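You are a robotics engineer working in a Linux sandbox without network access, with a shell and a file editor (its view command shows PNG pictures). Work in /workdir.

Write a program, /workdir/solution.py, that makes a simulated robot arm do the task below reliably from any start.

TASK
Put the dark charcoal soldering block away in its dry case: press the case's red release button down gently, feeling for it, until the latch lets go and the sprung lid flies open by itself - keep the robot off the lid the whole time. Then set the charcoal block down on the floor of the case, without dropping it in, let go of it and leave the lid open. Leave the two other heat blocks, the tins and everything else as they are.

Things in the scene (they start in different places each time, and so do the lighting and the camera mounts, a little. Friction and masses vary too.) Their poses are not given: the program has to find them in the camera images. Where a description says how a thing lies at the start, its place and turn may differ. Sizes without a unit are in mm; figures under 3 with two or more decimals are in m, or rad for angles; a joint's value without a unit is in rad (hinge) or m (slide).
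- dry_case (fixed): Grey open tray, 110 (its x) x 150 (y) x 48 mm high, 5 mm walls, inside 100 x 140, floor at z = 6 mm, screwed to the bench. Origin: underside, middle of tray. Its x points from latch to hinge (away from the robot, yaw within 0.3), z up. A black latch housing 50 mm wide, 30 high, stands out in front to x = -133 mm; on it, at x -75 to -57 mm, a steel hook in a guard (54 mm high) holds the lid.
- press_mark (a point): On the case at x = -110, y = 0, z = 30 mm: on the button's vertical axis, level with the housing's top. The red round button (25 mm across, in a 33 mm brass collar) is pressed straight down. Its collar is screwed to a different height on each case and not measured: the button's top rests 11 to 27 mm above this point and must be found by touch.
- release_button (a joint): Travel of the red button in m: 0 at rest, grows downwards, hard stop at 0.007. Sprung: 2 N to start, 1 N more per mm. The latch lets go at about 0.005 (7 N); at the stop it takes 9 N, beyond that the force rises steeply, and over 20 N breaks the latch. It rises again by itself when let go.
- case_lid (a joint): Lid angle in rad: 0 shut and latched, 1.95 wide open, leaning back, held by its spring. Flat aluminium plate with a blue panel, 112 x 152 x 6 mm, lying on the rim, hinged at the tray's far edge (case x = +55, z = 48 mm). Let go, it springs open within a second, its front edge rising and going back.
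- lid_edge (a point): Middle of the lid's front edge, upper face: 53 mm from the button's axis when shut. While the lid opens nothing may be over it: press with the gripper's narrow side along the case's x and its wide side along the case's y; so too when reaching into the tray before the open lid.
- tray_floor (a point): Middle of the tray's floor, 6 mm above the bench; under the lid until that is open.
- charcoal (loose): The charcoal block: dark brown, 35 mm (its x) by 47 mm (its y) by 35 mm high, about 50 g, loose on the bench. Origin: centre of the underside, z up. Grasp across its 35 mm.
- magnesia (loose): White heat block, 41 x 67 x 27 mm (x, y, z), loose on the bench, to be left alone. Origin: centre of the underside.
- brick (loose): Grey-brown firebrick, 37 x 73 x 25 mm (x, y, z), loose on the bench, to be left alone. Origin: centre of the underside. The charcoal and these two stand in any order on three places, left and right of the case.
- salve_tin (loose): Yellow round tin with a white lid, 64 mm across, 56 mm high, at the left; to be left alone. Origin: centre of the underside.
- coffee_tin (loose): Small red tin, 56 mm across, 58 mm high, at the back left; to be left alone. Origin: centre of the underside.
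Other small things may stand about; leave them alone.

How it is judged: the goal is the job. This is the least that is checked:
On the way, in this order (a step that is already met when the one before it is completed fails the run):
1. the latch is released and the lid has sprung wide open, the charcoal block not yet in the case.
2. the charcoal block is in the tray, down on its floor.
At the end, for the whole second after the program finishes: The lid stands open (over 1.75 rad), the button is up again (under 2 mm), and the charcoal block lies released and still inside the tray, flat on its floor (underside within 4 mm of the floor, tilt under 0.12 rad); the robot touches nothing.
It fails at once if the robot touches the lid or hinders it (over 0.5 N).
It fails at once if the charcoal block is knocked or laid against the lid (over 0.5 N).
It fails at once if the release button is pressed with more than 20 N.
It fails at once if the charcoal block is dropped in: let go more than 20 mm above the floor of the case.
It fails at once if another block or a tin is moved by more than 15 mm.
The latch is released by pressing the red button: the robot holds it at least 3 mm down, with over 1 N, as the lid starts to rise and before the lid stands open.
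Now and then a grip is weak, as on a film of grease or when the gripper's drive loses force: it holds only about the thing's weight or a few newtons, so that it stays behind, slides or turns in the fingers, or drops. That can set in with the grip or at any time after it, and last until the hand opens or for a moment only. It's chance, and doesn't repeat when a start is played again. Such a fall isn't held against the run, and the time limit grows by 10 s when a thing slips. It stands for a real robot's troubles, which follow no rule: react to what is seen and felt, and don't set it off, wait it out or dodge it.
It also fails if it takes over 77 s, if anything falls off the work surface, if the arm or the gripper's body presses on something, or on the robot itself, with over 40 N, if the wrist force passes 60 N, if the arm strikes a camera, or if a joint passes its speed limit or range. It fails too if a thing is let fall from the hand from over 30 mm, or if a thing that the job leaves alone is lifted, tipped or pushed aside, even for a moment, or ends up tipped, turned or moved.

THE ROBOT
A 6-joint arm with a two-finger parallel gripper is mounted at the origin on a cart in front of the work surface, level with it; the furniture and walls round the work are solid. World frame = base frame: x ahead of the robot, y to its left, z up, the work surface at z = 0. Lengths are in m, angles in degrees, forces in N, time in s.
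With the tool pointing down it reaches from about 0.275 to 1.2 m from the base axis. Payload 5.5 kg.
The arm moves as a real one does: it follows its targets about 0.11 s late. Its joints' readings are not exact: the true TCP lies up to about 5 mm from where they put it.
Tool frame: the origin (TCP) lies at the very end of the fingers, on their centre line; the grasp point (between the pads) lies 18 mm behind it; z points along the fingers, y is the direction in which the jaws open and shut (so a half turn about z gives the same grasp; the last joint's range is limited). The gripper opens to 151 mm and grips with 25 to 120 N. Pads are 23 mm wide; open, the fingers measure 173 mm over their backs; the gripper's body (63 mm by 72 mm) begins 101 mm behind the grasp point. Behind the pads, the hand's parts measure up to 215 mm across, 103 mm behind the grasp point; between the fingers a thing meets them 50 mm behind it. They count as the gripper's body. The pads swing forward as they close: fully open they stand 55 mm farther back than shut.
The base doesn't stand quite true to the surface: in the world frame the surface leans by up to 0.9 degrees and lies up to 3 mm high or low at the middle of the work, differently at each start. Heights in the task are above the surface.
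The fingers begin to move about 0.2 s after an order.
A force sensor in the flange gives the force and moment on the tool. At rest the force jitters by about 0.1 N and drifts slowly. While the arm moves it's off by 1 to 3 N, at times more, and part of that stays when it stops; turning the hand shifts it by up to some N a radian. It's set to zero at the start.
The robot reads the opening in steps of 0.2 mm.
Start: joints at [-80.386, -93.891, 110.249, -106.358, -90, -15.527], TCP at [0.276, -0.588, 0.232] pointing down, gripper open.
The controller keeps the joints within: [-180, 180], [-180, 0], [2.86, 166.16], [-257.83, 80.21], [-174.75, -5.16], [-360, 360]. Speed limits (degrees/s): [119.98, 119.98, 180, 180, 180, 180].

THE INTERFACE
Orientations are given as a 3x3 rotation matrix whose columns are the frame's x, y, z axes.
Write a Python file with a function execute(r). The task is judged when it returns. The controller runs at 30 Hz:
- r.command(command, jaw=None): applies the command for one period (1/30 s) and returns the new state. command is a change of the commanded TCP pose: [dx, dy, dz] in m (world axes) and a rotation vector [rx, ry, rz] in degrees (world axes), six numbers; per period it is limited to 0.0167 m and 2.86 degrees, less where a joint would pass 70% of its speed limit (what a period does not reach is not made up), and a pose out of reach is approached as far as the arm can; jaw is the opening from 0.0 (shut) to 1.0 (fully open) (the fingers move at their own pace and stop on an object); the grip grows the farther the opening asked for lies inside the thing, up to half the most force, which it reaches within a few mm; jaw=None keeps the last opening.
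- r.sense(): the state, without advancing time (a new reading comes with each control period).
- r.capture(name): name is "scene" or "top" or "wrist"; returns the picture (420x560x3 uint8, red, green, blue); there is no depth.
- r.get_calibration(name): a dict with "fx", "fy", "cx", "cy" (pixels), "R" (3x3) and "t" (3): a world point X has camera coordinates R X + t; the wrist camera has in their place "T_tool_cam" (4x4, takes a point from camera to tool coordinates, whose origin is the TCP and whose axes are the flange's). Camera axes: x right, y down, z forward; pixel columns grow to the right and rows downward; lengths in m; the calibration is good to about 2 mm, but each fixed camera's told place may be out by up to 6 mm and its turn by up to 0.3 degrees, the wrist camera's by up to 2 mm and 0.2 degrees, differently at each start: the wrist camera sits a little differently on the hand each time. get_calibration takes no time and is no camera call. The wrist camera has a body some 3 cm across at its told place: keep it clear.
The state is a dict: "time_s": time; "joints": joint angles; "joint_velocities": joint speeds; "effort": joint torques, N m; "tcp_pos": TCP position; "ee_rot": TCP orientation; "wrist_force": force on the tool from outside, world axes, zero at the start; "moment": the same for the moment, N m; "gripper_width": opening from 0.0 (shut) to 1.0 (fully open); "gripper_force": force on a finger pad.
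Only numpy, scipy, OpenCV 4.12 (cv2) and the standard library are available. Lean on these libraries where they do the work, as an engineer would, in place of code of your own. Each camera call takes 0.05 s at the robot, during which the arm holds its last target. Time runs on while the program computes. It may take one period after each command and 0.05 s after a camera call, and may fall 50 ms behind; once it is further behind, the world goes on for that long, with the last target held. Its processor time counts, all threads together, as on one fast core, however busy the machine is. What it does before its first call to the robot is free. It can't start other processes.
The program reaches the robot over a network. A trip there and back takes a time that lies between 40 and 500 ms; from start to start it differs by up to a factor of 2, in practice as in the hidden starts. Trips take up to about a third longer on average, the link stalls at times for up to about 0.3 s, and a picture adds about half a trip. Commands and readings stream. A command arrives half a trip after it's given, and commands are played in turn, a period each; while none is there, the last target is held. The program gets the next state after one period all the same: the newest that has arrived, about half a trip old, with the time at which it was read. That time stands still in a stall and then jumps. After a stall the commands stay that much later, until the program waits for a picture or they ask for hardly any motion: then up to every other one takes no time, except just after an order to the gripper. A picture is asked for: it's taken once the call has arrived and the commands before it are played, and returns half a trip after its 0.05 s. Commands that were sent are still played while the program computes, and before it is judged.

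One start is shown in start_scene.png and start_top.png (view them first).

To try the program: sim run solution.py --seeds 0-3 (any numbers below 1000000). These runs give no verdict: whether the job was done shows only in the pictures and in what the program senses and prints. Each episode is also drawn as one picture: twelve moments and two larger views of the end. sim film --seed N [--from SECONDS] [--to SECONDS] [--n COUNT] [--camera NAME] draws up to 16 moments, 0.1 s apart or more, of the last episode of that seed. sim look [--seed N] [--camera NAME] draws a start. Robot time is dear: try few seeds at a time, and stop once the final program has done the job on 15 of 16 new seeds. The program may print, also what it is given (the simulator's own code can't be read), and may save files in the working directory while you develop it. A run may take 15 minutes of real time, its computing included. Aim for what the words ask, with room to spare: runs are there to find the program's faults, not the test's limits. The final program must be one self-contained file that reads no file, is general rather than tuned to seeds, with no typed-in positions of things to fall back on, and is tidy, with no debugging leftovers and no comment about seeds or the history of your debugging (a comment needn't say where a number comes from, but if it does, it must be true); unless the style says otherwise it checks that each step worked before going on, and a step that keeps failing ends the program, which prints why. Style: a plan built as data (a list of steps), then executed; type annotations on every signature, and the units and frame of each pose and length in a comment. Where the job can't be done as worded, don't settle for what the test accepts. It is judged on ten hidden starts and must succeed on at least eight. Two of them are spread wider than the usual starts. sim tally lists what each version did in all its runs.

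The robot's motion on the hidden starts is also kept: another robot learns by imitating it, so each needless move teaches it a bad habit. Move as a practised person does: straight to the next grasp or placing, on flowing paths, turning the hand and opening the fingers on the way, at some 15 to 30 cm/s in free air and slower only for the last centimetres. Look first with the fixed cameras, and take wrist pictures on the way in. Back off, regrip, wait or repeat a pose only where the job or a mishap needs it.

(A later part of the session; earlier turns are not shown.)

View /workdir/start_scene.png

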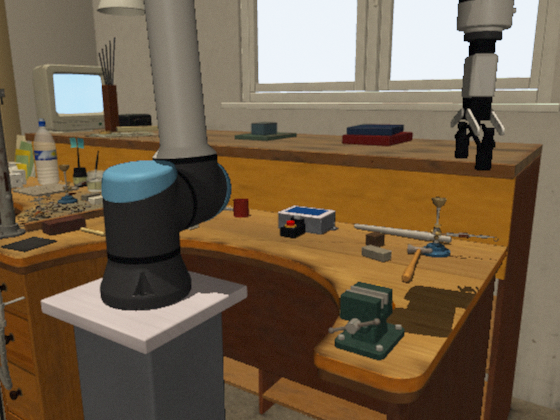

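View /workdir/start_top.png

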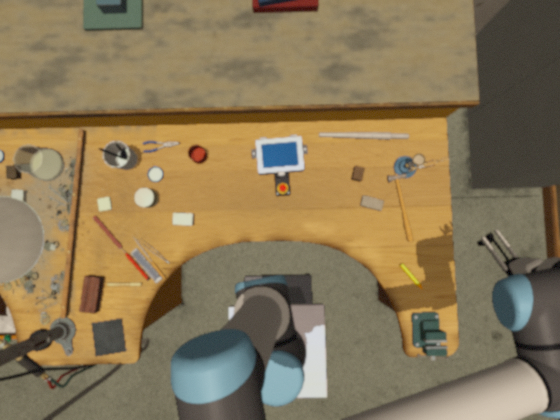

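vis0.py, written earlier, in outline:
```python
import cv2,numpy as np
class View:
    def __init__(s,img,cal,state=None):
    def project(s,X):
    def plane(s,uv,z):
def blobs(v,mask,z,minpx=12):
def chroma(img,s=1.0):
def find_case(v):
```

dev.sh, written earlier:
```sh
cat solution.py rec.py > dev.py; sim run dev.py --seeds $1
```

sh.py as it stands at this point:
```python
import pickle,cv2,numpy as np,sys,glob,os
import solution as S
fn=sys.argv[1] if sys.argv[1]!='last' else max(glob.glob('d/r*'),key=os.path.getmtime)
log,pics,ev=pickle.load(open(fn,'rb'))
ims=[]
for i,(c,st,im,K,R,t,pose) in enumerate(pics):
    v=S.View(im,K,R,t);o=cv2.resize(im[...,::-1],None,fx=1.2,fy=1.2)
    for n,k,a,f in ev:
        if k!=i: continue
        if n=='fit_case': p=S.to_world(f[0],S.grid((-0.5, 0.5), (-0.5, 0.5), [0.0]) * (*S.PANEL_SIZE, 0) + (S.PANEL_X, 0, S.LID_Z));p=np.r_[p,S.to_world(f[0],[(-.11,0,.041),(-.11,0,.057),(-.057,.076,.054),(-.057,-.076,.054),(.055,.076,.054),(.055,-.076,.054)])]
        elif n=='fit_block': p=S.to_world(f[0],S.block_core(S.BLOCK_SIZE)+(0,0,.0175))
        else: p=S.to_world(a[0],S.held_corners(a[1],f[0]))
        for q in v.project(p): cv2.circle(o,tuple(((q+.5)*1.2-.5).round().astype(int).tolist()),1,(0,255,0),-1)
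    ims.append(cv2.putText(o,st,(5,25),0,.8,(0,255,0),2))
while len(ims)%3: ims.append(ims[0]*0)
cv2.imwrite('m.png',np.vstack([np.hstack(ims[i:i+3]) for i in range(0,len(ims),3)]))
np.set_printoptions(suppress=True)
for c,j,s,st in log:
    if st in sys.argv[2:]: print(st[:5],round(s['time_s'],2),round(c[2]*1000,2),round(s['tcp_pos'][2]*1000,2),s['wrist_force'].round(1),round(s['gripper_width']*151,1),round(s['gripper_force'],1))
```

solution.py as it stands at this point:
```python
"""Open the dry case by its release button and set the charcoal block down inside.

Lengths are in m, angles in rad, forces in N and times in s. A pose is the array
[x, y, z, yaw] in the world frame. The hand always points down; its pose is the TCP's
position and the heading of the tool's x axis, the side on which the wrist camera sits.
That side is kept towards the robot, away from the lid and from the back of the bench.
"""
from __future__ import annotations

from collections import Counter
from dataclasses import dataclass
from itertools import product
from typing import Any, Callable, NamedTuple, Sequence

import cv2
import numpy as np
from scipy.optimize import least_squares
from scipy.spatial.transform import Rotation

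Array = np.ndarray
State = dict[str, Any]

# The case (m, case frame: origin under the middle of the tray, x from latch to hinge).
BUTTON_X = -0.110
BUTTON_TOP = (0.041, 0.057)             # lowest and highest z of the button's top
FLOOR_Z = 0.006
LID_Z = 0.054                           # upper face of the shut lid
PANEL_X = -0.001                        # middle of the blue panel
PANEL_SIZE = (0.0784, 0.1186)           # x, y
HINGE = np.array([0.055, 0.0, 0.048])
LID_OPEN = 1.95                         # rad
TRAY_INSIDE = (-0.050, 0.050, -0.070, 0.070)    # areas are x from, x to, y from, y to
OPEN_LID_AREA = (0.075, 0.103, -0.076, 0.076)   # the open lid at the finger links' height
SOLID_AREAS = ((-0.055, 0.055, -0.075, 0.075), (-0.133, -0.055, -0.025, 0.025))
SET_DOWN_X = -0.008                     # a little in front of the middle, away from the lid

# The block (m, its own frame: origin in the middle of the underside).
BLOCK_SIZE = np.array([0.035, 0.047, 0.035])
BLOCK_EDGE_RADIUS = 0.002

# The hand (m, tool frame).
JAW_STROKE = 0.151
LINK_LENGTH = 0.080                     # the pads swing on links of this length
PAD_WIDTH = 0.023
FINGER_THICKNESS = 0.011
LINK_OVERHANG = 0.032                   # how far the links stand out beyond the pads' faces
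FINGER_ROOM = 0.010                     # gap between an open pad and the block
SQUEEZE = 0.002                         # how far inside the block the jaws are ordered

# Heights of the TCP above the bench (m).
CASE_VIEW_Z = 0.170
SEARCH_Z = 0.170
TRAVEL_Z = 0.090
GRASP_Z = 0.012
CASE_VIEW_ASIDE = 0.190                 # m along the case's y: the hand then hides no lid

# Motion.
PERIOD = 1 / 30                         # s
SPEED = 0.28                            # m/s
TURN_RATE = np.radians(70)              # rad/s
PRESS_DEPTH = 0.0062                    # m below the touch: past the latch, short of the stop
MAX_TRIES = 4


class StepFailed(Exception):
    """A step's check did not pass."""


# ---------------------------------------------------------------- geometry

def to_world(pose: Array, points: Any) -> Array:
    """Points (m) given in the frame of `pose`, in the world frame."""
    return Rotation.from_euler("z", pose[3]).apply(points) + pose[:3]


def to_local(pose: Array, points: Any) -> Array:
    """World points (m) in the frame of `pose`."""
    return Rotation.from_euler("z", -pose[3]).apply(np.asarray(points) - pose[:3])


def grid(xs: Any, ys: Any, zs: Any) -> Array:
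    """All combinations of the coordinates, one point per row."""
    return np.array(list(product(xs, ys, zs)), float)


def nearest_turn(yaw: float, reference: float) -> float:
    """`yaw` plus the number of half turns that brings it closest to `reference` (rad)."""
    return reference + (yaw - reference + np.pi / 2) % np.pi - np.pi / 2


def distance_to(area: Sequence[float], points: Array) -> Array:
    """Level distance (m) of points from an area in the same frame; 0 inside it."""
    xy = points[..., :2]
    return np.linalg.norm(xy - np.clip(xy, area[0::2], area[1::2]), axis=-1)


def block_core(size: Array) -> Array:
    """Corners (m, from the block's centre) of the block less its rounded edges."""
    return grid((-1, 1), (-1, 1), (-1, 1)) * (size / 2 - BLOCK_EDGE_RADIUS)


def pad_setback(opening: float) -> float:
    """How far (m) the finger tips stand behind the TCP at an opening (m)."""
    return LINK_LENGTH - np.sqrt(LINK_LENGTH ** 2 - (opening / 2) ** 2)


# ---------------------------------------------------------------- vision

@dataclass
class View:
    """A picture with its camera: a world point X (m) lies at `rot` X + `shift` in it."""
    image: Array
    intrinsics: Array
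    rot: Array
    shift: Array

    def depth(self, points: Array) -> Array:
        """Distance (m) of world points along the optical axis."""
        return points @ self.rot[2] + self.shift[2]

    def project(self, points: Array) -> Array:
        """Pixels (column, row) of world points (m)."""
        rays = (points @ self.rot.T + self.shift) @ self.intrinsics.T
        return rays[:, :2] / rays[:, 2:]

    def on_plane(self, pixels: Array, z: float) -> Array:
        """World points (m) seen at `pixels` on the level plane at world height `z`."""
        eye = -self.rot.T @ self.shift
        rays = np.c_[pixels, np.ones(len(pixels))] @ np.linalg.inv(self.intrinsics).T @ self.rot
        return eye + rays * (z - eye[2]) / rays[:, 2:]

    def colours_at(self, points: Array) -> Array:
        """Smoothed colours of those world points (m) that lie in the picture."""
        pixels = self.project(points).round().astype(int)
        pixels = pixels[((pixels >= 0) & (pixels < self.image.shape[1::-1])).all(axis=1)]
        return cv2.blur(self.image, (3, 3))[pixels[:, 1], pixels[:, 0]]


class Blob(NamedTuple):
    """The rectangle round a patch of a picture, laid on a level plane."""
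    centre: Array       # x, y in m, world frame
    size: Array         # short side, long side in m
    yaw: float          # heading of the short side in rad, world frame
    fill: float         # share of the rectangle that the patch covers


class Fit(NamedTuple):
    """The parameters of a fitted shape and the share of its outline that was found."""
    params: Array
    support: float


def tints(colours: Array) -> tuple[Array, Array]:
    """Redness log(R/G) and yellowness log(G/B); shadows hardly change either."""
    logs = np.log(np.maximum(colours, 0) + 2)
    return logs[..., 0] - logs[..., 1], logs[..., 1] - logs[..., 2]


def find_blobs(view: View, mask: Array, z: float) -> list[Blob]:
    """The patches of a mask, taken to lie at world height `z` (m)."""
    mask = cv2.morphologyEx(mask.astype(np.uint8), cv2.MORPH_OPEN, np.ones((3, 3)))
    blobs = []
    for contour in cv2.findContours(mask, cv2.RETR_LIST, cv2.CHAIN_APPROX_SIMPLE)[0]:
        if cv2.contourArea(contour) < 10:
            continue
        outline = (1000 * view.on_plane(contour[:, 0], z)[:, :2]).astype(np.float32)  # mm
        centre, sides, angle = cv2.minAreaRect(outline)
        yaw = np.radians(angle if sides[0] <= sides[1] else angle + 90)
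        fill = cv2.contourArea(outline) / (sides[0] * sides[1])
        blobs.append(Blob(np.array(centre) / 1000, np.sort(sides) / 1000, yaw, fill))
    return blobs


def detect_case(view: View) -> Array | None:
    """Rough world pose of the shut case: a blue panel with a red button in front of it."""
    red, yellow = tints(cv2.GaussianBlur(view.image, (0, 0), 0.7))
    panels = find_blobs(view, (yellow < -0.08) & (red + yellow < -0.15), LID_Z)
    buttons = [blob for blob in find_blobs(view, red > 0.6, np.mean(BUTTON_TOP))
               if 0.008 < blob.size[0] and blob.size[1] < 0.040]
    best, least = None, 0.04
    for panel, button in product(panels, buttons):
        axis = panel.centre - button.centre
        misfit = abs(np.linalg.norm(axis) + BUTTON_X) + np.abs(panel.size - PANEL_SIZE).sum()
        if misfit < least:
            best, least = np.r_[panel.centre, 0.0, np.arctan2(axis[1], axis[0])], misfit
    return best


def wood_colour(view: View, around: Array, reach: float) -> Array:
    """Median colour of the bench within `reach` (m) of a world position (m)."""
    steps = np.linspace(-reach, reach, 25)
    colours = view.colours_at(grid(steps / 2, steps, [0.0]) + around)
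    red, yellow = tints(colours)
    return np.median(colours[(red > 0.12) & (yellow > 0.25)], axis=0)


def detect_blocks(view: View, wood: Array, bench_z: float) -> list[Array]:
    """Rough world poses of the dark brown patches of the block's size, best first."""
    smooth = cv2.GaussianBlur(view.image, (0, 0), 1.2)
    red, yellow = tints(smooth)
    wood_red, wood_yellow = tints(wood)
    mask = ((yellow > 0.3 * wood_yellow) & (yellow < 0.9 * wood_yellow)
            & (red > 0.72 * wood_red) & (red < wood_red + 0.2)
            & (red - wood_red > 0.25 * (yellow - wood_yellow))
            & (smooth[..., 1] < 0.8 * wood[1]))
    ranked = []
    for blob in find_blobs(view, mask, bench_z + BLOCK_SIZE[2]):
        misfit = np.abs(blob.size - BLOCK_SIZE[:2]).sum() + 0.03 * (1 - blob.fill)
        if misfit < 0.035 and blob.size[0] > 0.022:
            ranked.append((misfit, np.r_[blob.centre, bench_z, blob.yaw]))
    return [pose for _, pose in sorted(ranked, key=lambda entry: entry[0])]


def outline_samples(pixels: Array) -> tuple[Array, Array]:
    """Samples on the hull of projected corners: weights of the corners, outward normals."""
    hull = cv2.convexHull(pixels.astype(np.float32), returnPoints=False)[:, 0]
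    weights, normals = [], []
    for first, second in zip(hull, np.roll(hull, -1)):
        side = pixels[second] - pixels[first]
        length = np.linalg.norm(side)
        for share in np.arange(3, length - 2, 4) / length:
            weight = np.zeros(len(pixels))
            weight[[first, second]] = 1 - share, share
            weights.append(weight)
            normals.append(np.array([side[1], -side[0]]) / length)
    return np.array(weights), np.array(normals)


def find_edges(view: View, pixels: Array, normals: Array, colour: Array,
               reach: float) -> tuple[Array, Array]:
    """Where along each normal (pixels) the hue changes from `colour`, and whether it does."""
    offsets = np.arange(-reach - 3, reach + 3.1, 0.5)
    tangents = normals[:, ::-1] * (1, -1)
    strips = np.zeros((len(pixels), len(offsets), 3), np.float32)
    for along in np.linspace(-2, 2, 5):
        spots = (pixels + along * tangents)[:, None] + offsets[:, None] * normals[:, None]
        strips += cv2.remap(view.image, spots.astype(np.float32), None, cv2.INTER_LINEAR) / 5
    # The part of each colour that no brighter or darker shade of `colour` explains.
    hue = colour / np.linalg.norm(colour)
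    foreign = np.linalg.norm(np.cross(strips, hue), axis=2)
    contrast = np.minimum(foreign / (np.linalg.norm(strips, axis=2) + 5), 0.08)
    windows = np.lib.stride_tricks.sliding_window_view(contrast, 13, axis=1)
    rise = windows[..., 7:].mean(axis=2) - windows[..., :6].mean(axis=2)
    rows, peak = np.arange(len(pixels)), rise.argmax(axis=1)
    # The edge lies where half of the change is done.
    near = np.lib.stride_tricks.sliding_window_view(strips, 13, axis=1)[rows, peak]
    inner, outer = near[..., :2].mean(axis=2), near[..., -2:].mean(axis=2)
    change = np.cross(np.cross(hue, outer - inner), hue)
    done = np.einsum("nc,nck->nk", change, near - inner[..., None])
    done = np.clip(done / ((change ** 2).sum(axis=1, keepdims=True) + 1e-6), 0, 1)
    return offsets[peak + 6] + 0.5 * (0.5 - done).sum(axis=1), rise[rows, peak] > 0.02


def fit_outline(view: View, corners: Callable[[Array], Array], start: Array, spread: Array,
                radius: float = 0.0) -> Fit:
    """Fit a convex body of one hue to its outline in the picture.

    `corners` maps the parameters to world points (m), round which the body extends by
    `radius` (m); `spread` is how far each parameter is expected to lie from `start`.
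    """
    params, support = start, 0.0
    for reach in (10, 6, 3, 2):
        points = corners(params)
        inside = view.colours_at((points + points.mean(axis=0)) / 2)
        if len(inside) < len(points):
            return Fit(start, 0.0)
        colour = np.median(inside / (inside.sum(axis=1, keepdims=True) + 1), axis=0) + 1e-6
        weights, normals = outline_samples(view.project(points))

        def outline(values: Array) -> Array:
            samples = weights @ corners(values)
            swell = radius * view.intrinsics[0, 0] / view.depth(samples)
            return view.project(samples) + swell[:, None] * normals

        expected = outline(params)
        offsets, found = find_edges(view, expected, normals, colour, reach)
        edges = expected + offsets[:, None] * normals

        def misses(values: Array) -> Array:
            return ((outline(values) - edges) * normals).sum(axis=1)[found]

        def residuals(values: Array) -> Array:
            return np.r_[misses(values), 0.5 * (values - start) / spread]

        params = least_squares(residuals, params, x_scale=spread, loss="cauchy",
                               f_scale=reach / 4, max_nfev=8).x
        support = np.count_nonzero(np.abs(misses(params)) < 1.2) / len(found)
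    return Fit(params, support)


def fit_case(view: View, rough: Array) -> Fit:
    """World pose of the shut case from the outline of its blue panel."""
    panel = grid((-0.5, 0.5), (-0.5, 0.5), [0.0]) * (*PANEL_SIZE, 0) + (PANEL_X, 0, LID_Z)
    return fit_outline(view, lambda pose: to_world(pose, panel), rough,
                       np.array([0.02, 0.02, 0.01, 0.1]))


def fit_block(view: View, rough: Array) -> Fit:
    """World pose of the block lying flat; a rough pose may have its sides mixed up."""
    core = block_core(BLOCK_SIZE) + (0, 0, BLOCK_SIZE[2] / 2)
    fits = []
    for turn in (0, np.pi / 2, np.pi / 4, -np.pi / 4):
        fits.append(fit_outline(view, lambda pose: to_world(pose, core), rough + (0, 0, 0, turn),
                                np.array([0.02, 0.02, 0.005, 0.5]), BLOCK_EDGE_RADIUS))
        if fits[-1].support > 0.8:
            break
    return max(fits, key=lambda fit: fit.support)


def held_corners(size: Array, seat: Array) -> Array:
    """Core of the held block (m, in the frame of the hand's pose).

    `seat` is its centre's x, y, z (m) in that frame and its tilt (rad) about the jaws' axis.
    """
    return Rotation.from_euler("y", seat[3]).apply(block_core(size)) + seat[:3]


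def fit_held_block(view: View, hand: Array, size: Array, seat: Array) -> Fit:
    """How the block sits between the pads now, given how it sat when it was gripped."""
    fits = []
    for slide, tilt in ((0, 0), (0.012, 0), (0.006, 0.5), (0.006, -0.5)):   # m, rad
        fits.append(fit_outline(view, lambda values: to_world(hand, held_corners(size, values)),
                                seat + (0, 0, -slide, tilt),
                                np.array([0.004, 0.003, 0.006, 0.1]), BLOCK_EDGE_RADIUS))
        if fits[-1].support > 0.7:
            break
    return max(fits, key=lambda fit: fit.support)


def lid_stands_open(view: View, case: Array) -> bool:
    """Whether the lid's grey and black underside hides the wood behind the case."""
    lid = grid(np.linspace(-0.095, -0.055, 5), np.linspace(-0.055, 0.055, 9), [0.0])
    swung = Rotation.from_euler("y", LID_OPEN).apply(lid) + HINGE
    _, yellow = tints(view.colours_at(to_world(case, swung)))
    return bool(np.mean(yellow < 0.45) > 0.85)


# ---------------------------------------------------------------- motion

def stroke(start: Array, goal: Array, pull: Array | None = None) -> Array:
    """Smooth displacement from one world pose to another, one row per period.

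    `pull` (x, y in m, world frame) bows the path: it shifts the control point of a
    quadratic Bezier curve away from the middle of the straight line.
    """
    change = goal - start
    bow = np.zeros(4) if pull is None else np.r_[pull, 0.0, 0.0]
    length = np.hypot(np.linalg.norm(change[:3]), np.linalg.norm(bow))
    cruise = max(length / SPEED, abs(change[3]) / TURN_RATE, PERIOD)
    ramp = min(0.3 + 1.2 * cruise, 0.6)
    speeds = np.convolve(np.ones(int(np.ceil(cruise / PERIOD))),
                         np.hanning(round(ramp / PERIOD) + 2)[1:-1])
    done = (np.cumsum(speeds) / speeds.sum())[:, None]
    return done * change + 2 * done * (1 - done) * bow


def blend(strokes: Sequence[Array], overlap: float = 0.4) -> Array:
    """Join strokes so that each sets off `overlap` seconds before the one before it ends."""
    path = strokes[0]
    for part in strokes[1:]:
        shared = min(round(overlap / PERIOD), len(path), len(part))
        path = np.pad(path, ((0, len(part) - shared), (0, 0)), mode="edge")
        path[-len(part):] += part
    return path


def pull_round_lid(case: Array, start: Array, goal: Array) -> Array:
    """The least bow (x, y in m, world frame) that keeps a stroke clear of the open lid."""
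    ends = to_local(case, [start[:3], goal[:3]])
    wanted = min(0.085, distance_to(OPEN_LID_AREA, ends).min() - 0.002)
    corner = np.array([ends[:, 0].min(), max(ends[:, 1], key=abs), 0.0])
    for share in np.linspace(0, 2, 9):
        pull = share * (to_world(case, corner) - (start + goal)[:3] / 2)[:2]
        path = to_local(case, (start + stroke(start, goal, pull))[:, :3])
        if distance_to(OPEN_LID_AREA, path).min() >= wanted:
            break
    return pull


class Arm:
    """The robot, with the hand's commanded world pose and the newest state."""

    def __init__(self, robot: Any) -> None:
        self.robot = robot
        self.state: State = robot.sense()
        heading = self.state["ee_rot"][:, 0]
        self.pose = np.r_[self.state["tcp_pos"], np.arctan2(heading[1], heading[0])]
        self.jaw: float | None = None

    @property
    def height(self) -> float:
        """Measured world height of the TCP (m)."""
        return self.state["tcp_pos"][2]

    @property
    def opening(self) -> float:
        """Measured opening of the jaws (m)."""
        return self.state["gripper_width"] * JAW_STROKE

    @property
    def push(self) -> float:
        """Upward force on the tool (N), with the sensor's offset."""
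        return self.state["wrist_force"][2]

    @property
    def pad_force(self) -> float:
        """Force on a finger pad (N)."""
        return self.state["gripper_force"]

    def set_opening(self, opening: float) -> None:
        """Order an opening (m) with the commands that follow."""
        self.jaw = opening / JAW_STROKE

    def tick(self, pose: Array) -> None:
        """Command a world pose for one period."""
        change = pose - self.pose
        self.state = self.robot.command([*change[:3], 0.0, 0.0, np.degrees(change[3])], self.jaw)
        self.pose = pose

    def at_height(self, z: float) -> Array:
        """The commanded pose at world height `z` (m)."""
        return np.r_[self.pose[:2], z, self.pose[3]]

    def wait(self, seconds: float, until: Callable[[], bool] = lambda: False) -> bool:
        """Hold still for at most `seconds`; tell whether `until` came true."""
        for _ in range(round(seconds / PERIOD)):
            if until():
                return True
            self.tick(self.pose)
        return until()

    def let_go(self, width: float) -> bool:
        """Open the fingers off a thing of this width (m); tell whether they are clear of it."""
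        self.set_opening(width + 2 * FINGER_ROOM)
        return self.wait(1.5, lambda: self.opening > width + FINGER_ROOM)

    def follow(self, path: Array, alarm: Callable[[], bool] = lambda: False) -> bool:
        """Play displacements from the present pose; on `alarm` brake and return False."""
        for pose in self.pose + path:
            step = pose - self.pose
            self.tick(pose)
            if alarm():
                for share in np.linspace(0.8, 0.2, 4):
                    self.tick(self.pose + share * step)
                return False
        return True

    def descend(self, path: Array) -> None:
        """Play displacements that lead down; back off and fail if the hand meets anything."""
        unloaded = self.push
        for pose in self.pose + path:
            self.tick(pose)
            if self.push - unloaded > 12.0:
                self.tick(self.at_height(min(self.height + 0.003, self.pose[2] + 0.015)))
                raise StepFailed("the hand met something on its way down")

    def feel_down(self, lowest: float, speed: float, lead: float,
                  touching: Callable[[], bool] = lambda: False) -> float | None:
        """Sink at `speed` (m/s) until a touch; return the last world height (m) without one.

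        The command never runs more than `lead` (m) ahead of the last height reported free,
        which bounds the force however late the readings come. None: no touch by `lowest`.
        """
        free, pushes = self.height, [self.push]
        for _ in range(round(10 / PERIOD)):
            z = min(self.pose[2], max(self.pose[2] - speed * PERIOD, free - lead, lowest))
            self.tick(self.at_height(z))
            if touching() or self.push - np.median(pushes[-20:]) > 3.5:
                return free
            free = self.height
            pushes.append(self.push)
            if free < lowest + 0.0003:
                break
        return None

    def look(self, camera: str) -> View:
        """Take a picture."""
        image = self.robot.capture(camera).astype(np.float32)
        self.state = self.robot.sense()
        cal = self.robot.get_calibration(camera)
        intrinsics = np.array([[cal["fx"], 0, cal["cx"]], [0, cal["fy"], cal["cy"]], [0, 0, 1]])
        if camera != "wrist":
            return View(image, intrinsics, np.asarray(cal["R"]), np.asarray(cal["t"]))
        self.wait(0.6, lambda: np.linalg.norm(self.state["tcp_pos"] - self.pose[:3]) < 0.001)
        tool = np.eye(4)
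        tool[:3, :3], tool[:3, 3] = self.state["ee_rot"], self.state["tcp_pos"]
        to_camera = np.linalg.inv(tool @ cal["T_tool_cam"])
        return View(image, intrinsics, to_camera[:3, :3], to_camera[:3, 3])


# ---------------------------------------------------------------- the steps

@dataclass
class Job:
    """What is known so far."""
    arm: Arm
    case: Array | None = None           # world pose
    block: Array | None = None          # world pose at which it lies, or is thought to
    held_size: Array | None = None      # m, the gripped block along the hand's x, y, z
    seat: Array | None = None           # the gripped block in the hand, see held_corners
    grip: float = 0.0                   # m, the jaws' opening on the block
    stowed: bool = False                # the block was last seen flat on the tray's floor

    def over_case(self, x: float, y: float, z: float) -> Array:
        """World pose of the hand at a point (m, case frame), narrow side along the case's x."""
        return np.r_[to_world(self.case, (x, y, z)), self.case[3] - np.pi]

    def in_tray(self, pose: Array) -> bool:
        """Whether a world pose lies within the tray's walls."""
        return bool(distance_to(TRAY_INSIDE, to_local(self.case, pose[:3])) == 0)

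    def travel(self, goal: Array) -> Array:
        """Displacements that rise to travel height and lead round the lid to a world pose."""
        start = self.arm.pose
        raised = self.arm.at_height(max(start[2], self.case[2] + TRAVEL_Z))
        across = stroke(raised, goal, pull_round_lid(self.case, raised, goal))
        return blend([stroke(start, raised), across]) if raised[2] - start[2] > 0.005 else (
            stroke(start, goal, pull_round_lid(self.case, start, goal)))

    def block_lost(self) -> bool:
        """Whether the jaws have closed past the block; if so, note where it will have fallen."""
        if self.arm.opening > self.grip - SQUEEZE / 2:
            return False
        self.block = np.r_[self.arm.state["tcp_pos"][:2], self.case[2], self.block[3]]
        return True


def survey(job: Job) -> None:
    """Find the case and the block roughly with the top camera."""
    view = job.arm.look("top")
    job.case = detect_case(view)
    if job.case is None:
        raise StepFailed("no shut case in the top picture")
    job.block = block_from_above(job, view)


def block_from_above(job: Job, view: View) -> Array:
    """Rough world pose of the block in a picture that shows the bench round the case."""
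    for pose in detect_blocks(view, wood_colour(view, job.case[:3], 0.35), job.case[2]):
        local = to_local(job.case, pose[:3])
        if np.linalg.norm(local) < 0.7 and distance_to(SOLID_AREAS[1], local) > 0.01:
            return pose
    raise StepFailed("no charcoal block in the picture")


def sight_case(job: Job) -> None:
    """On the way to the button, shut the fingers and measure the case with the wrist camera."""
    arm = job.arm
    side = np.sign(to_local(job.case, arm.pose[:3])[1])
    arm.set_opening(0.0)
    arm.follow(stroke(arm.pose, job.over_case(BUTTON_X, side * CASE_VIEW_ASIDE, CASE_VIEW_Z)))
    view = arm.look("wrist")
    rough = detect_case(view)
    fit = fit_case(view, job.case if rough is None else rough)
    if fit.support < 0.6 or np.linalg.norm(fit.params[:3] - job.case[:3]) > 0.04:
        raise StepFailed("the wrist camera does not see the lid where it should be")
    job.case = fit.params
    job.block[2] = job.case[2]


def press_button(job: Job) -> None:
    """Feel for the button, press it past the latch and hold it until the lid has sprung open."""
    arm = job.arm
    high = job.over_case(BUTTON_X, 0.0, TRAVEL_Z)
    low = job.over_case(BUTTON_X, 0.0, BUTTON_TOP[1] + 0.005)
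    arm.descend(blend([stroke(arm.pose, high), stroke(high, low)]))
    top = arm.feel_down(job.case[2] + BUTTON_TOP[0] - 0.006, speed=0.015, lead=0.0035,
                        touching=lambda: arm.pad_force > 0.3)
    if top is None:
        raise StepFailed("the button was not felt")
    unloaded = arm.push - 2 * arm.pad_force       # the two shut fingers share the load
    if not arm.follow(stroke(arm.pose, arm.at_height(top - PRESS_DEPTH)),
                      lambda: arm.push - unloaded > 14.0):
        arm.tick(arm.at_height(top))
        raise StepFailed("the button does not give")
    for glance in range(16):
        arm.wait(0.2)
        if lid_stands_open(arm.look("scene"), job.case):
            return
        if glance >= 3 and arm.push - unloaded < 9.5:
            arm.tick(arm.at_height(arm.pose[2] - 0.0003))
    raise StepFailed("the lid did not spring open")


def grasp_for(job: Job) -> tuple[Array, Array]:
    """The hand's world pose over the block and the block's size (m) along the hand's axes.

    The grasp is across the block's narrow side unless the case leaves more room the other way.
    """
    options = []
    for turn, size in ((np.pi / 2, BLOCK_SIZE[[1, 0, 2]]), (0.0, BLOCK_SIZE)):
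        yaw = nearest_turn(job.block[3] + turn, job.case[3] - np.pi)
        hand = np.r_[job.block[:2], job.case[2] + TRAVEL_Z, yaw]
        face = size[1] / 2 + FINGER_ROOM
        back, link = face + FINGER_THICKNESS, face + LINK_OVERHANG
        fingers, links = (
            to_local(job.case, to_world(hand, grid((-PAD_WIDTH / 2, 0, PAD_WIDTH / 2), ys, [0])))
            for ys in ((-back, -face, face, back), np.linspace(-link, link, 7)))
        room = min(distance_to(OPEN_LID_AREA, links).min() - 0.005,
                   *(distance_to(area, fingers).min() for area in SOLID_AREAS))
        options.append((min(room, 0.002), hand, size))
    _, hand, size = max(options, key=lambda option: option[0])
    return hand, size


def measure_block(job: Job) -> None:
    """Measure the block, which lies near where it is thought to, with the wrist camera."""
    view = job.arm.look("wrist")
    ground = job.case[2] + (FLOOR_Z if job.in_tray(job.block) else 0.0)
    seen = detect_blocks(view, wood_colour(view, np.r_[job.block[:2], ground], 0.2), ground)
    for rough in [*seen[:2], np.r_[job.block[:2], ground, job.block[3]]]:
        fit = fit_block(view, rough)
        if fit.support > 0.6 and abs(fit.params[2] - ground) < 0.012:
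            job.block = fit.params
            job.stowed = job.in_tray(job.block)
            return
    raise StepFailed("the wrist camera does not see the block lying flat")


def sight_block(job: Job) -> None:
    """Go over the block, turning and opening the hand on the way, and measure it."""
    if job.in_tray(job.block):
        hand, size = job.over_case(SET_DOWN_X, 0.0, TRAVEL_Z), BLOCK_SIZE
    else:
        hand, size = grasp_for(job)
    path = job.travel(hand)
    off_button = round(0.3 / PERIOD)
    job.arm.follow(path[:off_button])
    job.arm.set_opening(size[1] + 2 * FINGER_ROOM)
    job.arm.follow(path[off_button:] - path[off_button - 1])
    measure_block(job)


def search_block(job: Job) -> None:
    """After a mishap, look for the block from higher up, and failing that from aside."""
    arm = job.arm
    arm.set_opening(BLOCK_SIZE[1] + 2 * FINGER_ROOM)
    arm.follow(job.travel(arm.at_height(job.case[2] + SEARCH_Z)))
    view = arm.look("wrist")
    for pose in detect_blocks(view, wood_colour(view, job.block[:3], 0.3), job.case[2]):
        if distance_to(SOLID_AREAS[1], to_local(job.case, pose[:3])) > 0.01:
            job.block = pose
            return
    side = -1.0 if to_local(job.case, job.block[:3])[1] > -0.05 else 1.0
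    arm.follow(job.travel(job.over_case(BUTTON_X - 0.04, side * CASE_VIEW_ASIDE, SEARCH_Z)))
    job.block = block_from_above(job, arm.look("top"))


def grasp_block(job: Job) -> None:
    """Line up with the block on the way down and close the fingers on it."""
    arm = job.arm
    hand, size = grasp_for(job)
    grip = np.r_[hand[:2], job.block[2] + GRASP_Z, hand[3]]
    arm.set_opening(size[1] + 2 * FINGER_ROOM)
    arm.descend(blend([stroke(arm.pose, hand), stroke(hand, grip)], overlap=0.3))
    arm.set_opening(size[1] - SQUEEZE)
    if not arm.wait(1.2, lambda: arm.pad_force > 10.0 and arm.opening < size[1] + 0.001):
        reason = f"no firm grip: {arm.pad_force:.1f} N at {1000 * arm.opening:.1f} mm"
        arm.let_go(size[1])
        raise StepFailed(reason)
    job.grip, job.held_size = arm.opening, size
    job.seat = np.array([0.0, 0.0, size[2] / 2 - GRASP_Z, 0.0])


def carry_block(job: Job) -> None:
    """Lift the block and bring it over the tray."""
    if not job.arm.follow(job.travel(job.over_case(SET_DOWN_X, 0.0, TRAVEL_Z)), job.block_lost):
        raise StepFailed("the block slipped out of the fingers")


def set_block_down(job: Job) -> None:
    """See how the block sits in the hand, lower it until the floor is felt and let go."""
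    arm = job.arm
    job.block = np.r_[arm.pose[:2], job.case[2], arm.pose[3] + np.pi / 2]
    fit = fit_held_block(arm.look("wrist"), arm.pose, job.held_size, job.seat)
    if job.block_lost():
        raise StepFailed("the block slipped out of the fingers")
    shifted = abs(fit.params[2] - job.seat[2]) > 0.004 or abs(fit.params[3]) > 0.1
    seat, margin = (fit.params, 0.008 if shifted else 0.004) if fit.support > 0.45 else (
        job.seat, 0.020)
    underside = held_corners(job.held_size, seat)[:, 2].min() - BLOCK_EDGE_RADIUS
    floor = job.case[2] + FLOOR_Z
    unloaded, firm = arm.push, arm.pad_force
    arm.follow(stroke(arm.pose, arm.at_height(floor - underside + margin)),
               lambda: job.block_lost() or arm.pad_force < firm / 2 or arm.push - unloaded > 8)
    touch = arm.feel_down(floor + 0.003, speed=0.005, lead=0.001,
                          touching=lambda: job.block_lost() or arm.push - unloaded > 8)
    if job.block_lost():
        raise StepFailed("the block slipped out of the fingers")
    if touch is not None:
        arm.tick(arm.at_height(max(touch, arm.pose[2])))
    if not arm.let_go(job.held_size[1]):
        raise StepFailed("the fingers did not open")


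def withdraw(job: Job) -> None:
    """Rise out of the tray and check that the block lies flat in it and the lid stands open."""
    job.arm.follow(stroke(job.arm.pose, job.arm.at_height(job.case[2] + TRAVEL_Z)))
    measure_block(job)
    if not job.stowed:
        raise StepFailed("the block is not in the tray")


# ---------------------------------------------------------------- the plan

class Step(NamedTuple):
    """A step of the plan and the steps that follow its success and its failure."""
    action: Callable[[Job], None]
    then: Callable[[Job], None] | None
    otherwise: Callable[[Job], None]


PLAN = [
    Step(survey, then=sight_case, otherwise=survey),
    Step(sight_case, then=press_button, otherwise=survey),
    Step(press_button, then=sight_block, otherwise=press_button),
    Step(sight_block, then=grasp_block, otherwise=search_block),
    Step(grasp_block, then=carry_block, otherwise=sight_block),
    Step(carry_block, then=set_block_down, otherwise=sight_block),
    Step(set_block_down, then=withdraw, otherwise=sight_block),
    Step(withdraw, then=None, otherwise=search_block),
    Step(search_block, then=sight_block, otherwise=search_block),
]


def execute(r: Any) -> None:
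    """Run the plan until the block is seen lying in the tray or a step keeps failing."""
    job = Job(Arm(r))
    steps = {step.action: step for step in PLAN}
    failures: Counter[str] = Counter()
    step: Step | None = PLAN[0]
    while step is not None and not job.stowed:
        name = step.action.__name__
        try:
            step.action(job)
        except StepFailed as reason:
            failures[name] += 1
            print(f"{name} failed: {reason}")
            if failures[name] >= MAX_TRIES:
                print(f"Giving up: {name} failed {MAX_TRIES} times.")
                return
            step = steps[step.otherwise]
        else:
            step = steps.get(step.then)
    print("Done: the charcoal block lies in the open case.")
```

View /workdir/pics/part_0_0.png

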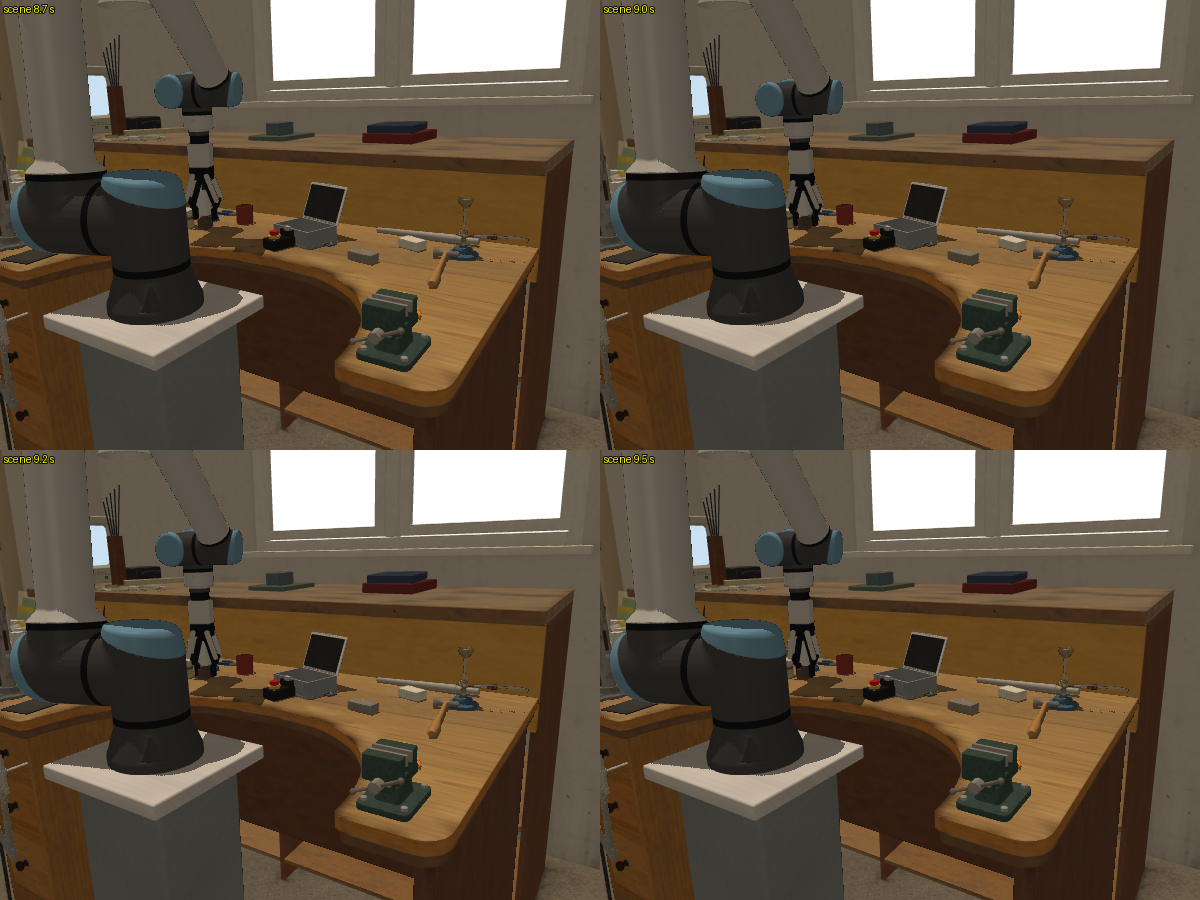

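```bash
cd /workdir; cat > c.py <<'E'
import pickle,cv2,numpy as np,solution as S,sys,glob
np.set_printoptions(suppress=True,precision=1)
for fn in sys.argv[1:]:
    log,pics,ev=pickle.load(open(fn,'rb'))
    V=[S.View(p[2].astype(np.float32),*p[3:6]) for p in pics]
    case=ev[0][3][0]
    n,k,a,f=ev[-1]; b=f[0]
    z=case[2]+.006
    F=S.fit_outline(V[k],lambda p:S.to_world(np.r_[p[:2],z,p[2]],S.block_core(p[3:])+(0,0,p[5]/2)),np.r_[b[:2],b[3],.035,.047,.035],np.array([.02,.02,.3,.005,.005,.001]),.002)
    print(F.params[3:]*1000,F.support)
v=pics[4][2];w=pics[5][2];x=pics[6][2]
g=lambda a:(255*(a/255.)**.6).astype(np.uint8)
cv2.imwrite('m.png',np.hstack([cv2.resize(g(a),None,fx=7,fy=7,interpolation=cv2.INTER_CUBIC) for a in(v[150:260,240:325],w[175:285,240:325],x[140:250,240:325])])[...,::-1])
E
python3 c.py d/r56224686956.pkl
```

View /workdir/m.png

```text
[34.1 45.3 35. ] 0.9565217391304348
```

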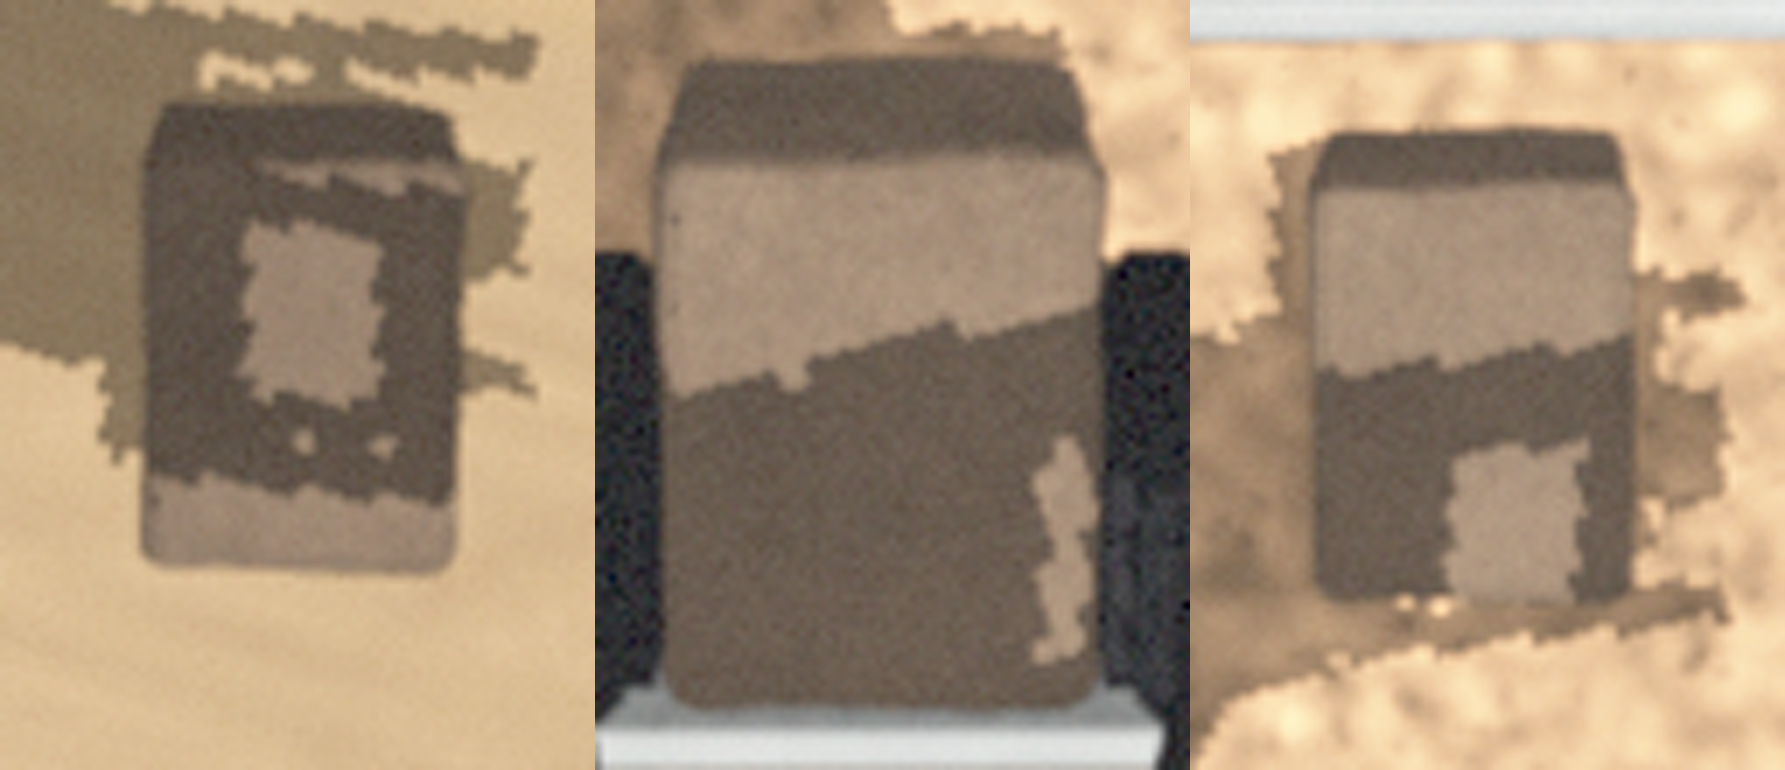

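```bash
cd /workdir; python3 - <<'E'
s=open('solution.py').read()
def rep(a,b):
    global s
    assert s.count(a)==1,a
    s=s.replace(a,b)
rep("PANEL_X = -0.001                        # middle of the blue panel\nPANEL_SIZE = (0.0784, 0.1186)           # x, y","PANEL_SIZE = (0.080, 0.1184)            # x, y of the blue panel, centred over the tray")
rep("+ (PANEL_X, 0, LID_Z)","+ (0, 0, LID_Z)")
rep("BLOCK_SIZE = np.array([0.035, 0.047, 0.035])","BLOCK_SIZE = np.array([0.0341, 0.0455, 0.035])  # its uneven sides lie inside the nominal box")
rep("FINGER_ROOM = 0.010 ","FINGER_ROOM = 0.008 ")
rep("SQUEEZE = 0.002 ","SQUEEZE = 0.002 ")
rep("GRASP_Z = 0.012","GRASP_Z = 0.015                         # high enough for the knuckles to clear a tin")
rep("LINK_LENGTH = 0.080                     # the pads swing on links of this length\n","")
i=s.index("def pad_setback");j=s.index("# ---------------------------------------------------------------- vision")
s=s[:i]+s[j:]
i=s.index("    def follow(self");j=s.index("    def feel_down")
s=s[:i]+'''    def follow(self, path: Array, alarm: Callable[[], bool] = lambda: False) -> bool:
        """Play displacements from the present pose; break off and return False on `alarm`."""
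        for pose in self.pose + path:
            self.tick(pose)
            if alarm():
                return False
        return True

    def brake(self) -> None:
        """Come to rest smoothly after a motion was broken off."""
        step = self.step
        for share in np.linspace(0.85, 0.15, 6):
            self.tick(self.pose + share * step)

    def recoil(self) -> None:
        """Take back the part of a descent that the arm has not yet carried out."""
        goal = max(self.pose[2], self.height)
        while self.pose[2] < goal:
            self.tick(self.at_height(min(goal, self.pose[2] + 0.012)))

    def descend(self, path: Array) -> None:
        """Play displacements that lead down; fail if the hand meets anything."""
        unloaded = self.push
        if not self.follow(path, lambda: self.push - unloaded > 10.0):
            self.recoil()
            raise StepFailed("the hand met something on its way down")

'''+s[j:]
rep('''        change = pose - self.pose
        self.state = self.robot.command([*change[:3], 0.0, 0.0, np.degrees(change[3])], self.jaw)
        self.pose = pose
''','''        self.step, self.pose = pose - self.pose, pose
        command = [*self.step[:3], 0.0, 0.0, np.degrees(self.step[3])]
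        self.state = self.robot.command(command, self.jaw)
''')
rep("        self.jaw: float | None = None\n","        self.step = np.zeros(4)         # the last period's change of pose\n        self.jaw: float | None = None\n")
rep('''        raised = self.arm.at_height(max(start[2], self.case[2] + TRAVEL_Z))
        across = stroke(raised, goal, pull_round_lid(self.case, raised, goal))
        return blend([stroke(start, raised), across]) if raised[2] - start[2] > 0.005 else (
            stroke(start, goal, pull_round_lid(self.case, start, goal)))
''','''        raised = self.arm.at_height(max(start[2], self.case[2] + TRAVEL_Z))
        across = stroke(raised, goal, pull_round_lid(self.case, raised, goal))
        return blend([stroke(start, raised), across]) if raised[2] > start[2] + 1e-4 else across
''')
rep("self.case[2], self.block[3]]\n        return True","self.case[2],\n                           self.arm.pose[3] + np.pi / 2]\n        return True")
i=s.index("def sight_block");j=s.index("def search_block")
s=s[:i]+'''def sight_block(job: Job) -> None:
    """Go over the block, turning and opening the hand on the way, and measure it."""
    arm = job.arm
    for _ in range(2):
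        if job.in_tray(job.block):
            aside = to_local(job.case, job.block[:3])[1]
            hand, size = job.over_case(SET_DOWN_X, aside, TRAVEL_Z), BLOCK_SIZE
        else:
            hand, size = grasp_for(job)
        path = job.travel(hand)
        lift_off = round(0.25 / PERIOD)     # the fingers stay shut until they are off the button
        arm.follow(path[:lift_off])
        arm.set_opening(size[1] + 2 * FINGER_ROOM)
        arm.follow(path[lift_off:] - path[lift_off - 1])
        measure_block(job)
        if job.stowed or np.linalg.norm(job.block[:2] - hand[:2]) < 0.04:
            return
    raise StepFailed("the block is not under the hand")


'''+s[j:]
rep('''    if not arm.wait(1.2, lambda: arm.pad_force > 10.0 and arm.opening < size[1] + 0.001):
''','''    closed = arm.wait(1.2, lambda: arm.opening < size[1] + 0.0015)
    if not (closed and arm.wait(0.2, lambda: arm.pad_force > 10.0)):
''')
rep('''job.block_lost):
        raise''','''job.block_lost):
        job.arm.brake()
        raise''')
i=s.index("def set_block_down");j=s.index("def withdraw")
s=s[:i]+'''def set_block_down(job: Job) -> None:
    """See how the block sits in the hand, lower it until the floor is felt and let go."""
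    arm = job.arm
    fit = fit_held_block(arm.look("wrist"), arm.pose, job.held_size, job.seat)
    if fit.support < 0.45:
        seat, margin = job.seat, 0.020      # m; unseen, it may hang from the finger tips
    elif abs(fit.params[2] - job.seat[2]) > 0.005 or abs(fit.params[3]) > 0.1:
        seat, margin = fit.params, 0.008    # it has slid or turned
    else:
        seat, margin = fit.params, 0.004
    underside = held_corners(job.held_size, seat)[:, 2].min() - BLOCK_EDGE_RADIUS
    floor = job.case[2] + FLOOR_Z
    unloaded, firm = arm.push, arm.pad_force

    def landed_or_lost() -> bool:
        return arm.push - unloaded > 8.0 or job.block_lost()

    near_floor = stroke(arm.pose, arm.at_height(floor - underside + margin))
    if not arm.follow(near_floor, lambda: landed_or_lost() or arm.pad_force < firm / 2):
        arm.recoil()
    # A weakly held block is not felt: it rides up between the pads as it meets the floor.
    arm.feel_down(floor + 0.003, speed=0.006, lead=0.0013, touching=landed_or_lost)
    arm.recoil()
    if job.block_lost():
        raise StepFailed("the block slipped out of the fingers")
    job.block = np.r_[arm.pose[:2], floor, arm.pose[3] + np.pi / 2]
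    if not arm.let_go(job.held_size[1]):
        raise StepFailed("the fingers did not open")


'''+s[j:]
rep("lies flat in it and the lid stands open.","lies flat on its floor.")
open('solution.py','w').write(s)
E
sed -i 's/(S.PANEL_X, 0/(0, 0/' sh.py
cat > t1.py <<'E'
import pickle,numpy as np,cv2,glob,re
import vis0
src=open('solution.py').read().replace("return [pose for _, pose in sorted(ranked, key=lambda entry: entry[0])]","global RK; RK=sorted(ranked,key=lambda e:e[0]); return [p for _,p in RK]")
open('/tmp/sx.py','w').write(src);import sys;sys.path.insert(0,'/tmp');import sx as S
o=pickle.load(open(sorted(glob.glob('d/p0*'))[0],'rb'));cal=o['top_cal']
out=[]
for f in glob.glob('tops/*'):
    im=cv2.imread(f)[...,::-1].copy();v=vis0.View(im,cal);v=S.View(im.astype(np.float32),v.K,v.R,v.t)
    j=S.Job(None,S.detect_case(v));b=S.block_from_above(j,v)
    c=[(round(m,3),p[:2].round(2).tolist()) for m,p in S.RK if np.linalg.norm(S.to_local(j.case,p[:3]))<.7 and S.distance_to(S.SOLID_AREAS[1],S.to_local(j.case,p[:3]))>.01]
    out.append((c[1][0]-c[0][0] if len(c)>1 else 1,f,c))
for o in sorted(out)[:14]:print(o[1:])
print(sorted(o[2][0][0] for o in out)[-6:])
E
python3 t1.py; sh dev.sh 0-2
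```

```text
('tops/s59.png', [(np.float64(0.012), [0.59, -0.17]), (np.float64(0.018), [0.58, 0.86])])
('tops/s68.png', [(np.float64(0.009), [0.49, -0.25]), (np.float64(0.018), [0.61, 0.84])])
('tops/s41.png', [(np.float64(0.007), [0.53, -0.25]), (np.float64(0.017), [0.97, -0.31]), (np.float64(0.029), [1.11, 0.34]), (np.float64(0.034), [0.86, -0.23])])
('tops/s18.png', [(np.float64(0.009), [0.41, -0.31]), (np.float64(0.022), [1.12, 0.33]), (np.float64(0.033), [0.15, -0.36]), (np.float64(0.035), [0.91, 0.05])])
('tops/s15.png', [(np.float64(0.016), [0.4, -0.26]), (np.float64(0.029), [0.6, 0.84])])
('tops/s50.png', [(np.float64(0.01), [0.38, -0.25]), (np.float64(0.024), [0.81, 0.36]), (np.float64(0.03), [0.9, 0.72])])
('tops/s14.png', [(np.float64(0.009), [0.54, -0.23]), (np.float64(0.025), [0.9, -0.23]), (np.float64(0.029), [0.98, -0.29])])
('tops/s24.png', [(np.float64(0.008), [0.6, -0.23]), (np.float64(0.03), [0.44, 0.04])])
('tops/s70.png', [(np.float64(0.009), [0.59, -0.25]), (np.float64(0.034), [0.52, 0.07])])
('tops/s66.png', [(np.float64(0.005), [0.47, -0.22]), (np.float64(0.032), [0.22, 0.59])])
('tops/s10.png', [(np.float64(0.014), [0.39, -0.22])])
('tops/s11.png', [(np.float64(0.007), [0.37, 0.36])])
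('tops/s12.png', [(np.float64(0.011), [0.48, -0.18])])
('tops/s13.png', [(np.float64(0.009), [0.62, -0.19])])
[np.float64(0.014), np.float64(0.014), np.float64(0.015), np.float64(0.016), np.float64(0.016), np.float64(0.018)]
seed 0: ran (15.96 s, 0.17 s of it while the program computed)
  peaks (forces smoothed over 0.04 s; joint_speed as a share of its limit): {'wrist_N': 12.71, 'joint_speed': 0.52}
  printed:
    survey 0.0 | sight_case 0.09 |    fit_case [543.4 -19.3   1.  -17. ] 1.0 0.033s
    press_button 2.68 |    feel from 63.0 touch 54.7 dt 0.77 pad 2.4
    sight_block 5.57 |    fit_block [516.6 342.2   4.4 107.7] 1.0 0.028s
    grasp_block 7.67 | carry_block 8.94 | set_block_down 11.24 |    fit_held_block [ 0.8 -1.5  1.7 -0. ] 0.92 0.036s
       feel from 26.8 touch 21.9 dt 1.07 pad 40.8
    withdraw 13.62 |    fit_block [535.6 -16.3   6.8  74.8] 0.96 0.026s
    Done: the charcoal block lies in the open case.
    d/r22079534890.pkl
seed 1: ran (16.39 s, 0.12 s of it while the program computed)
  peaks (forces smoothed over 0.04 s; joint_speed as a share of its limit): {'wrist_N': 11.21, 'joint_speed': 0.43}
  printed:
    survey 0.0 | sight_case 0.1 |    fit_case [615.5 146.7  -4.1  15.1] 1.0 0.028s
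    press_button 2.97 |    feel from 57.9 touch 55.1 dt 0.43 pad 2.4
    sight_block 5.46 |    fit_block [ 576.3 -332.    -2.6   49.9] 0.96 0.024s
    grasp_block 7.89 | carry_block 9.29 | set_block_down 12.03 |    fit_held_block [2.  0.8 3.9 0.5] 0.79 0.037s
       feel from 19.7 touch 17.2 dt 0.63 pad 40.9
    withdraw 13.99 |    fit_block [605.8 143.2   6.6 -75.6] 0.73 0.132s
    Done: the charcoal block lies in the open case.
    d/r26445453504.pkl
seed 2: ran (17.12 s, 0.12 s of it while the program computed)
  peaks (forces smoothed over 0.04 s; joint_speed as a share of its limit): {'wrist_N': 9.86, 'joint_speed': 0.54}
  printed:
    survey 0.0 | sight_case 0.11 |    fit_case [ 6.182e+02  7.190e+01  2.000e-01 -1.470e+01] 1.0 0.032s
    press_button 2.77 |    feel from 62.2 touch 45.9 dt 1.33 pad 2.1
    sight_block 6.58 |    fit_block [ 608.6 -248.1   -3.    18.1] 1.0 0.024s
    grasp_block 8.84 | carry_block 10.19 | set_block_down 12.53 |    fit_held_block [ 2.5 -1.3  2.7  1.7] 0.98 0.034s
       feel from 25.6 touch 20.9 dt 1.03 pad 39.7
    withdraw 14.82 |    fit_block [609.7  75.4   5.   76.4] 0.87 0.028s
    Done: the charcoal block lies in the open case.
    d/r28004452684.pkl
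seed 0 drawn, picture: /workdir/pics/film_7_0.png
seed 1 drawn, picture: /workdir/pics/film_7_1.png
seed 2 drawn, picture: /workdir/pics/film_7_2.png
3 run
```

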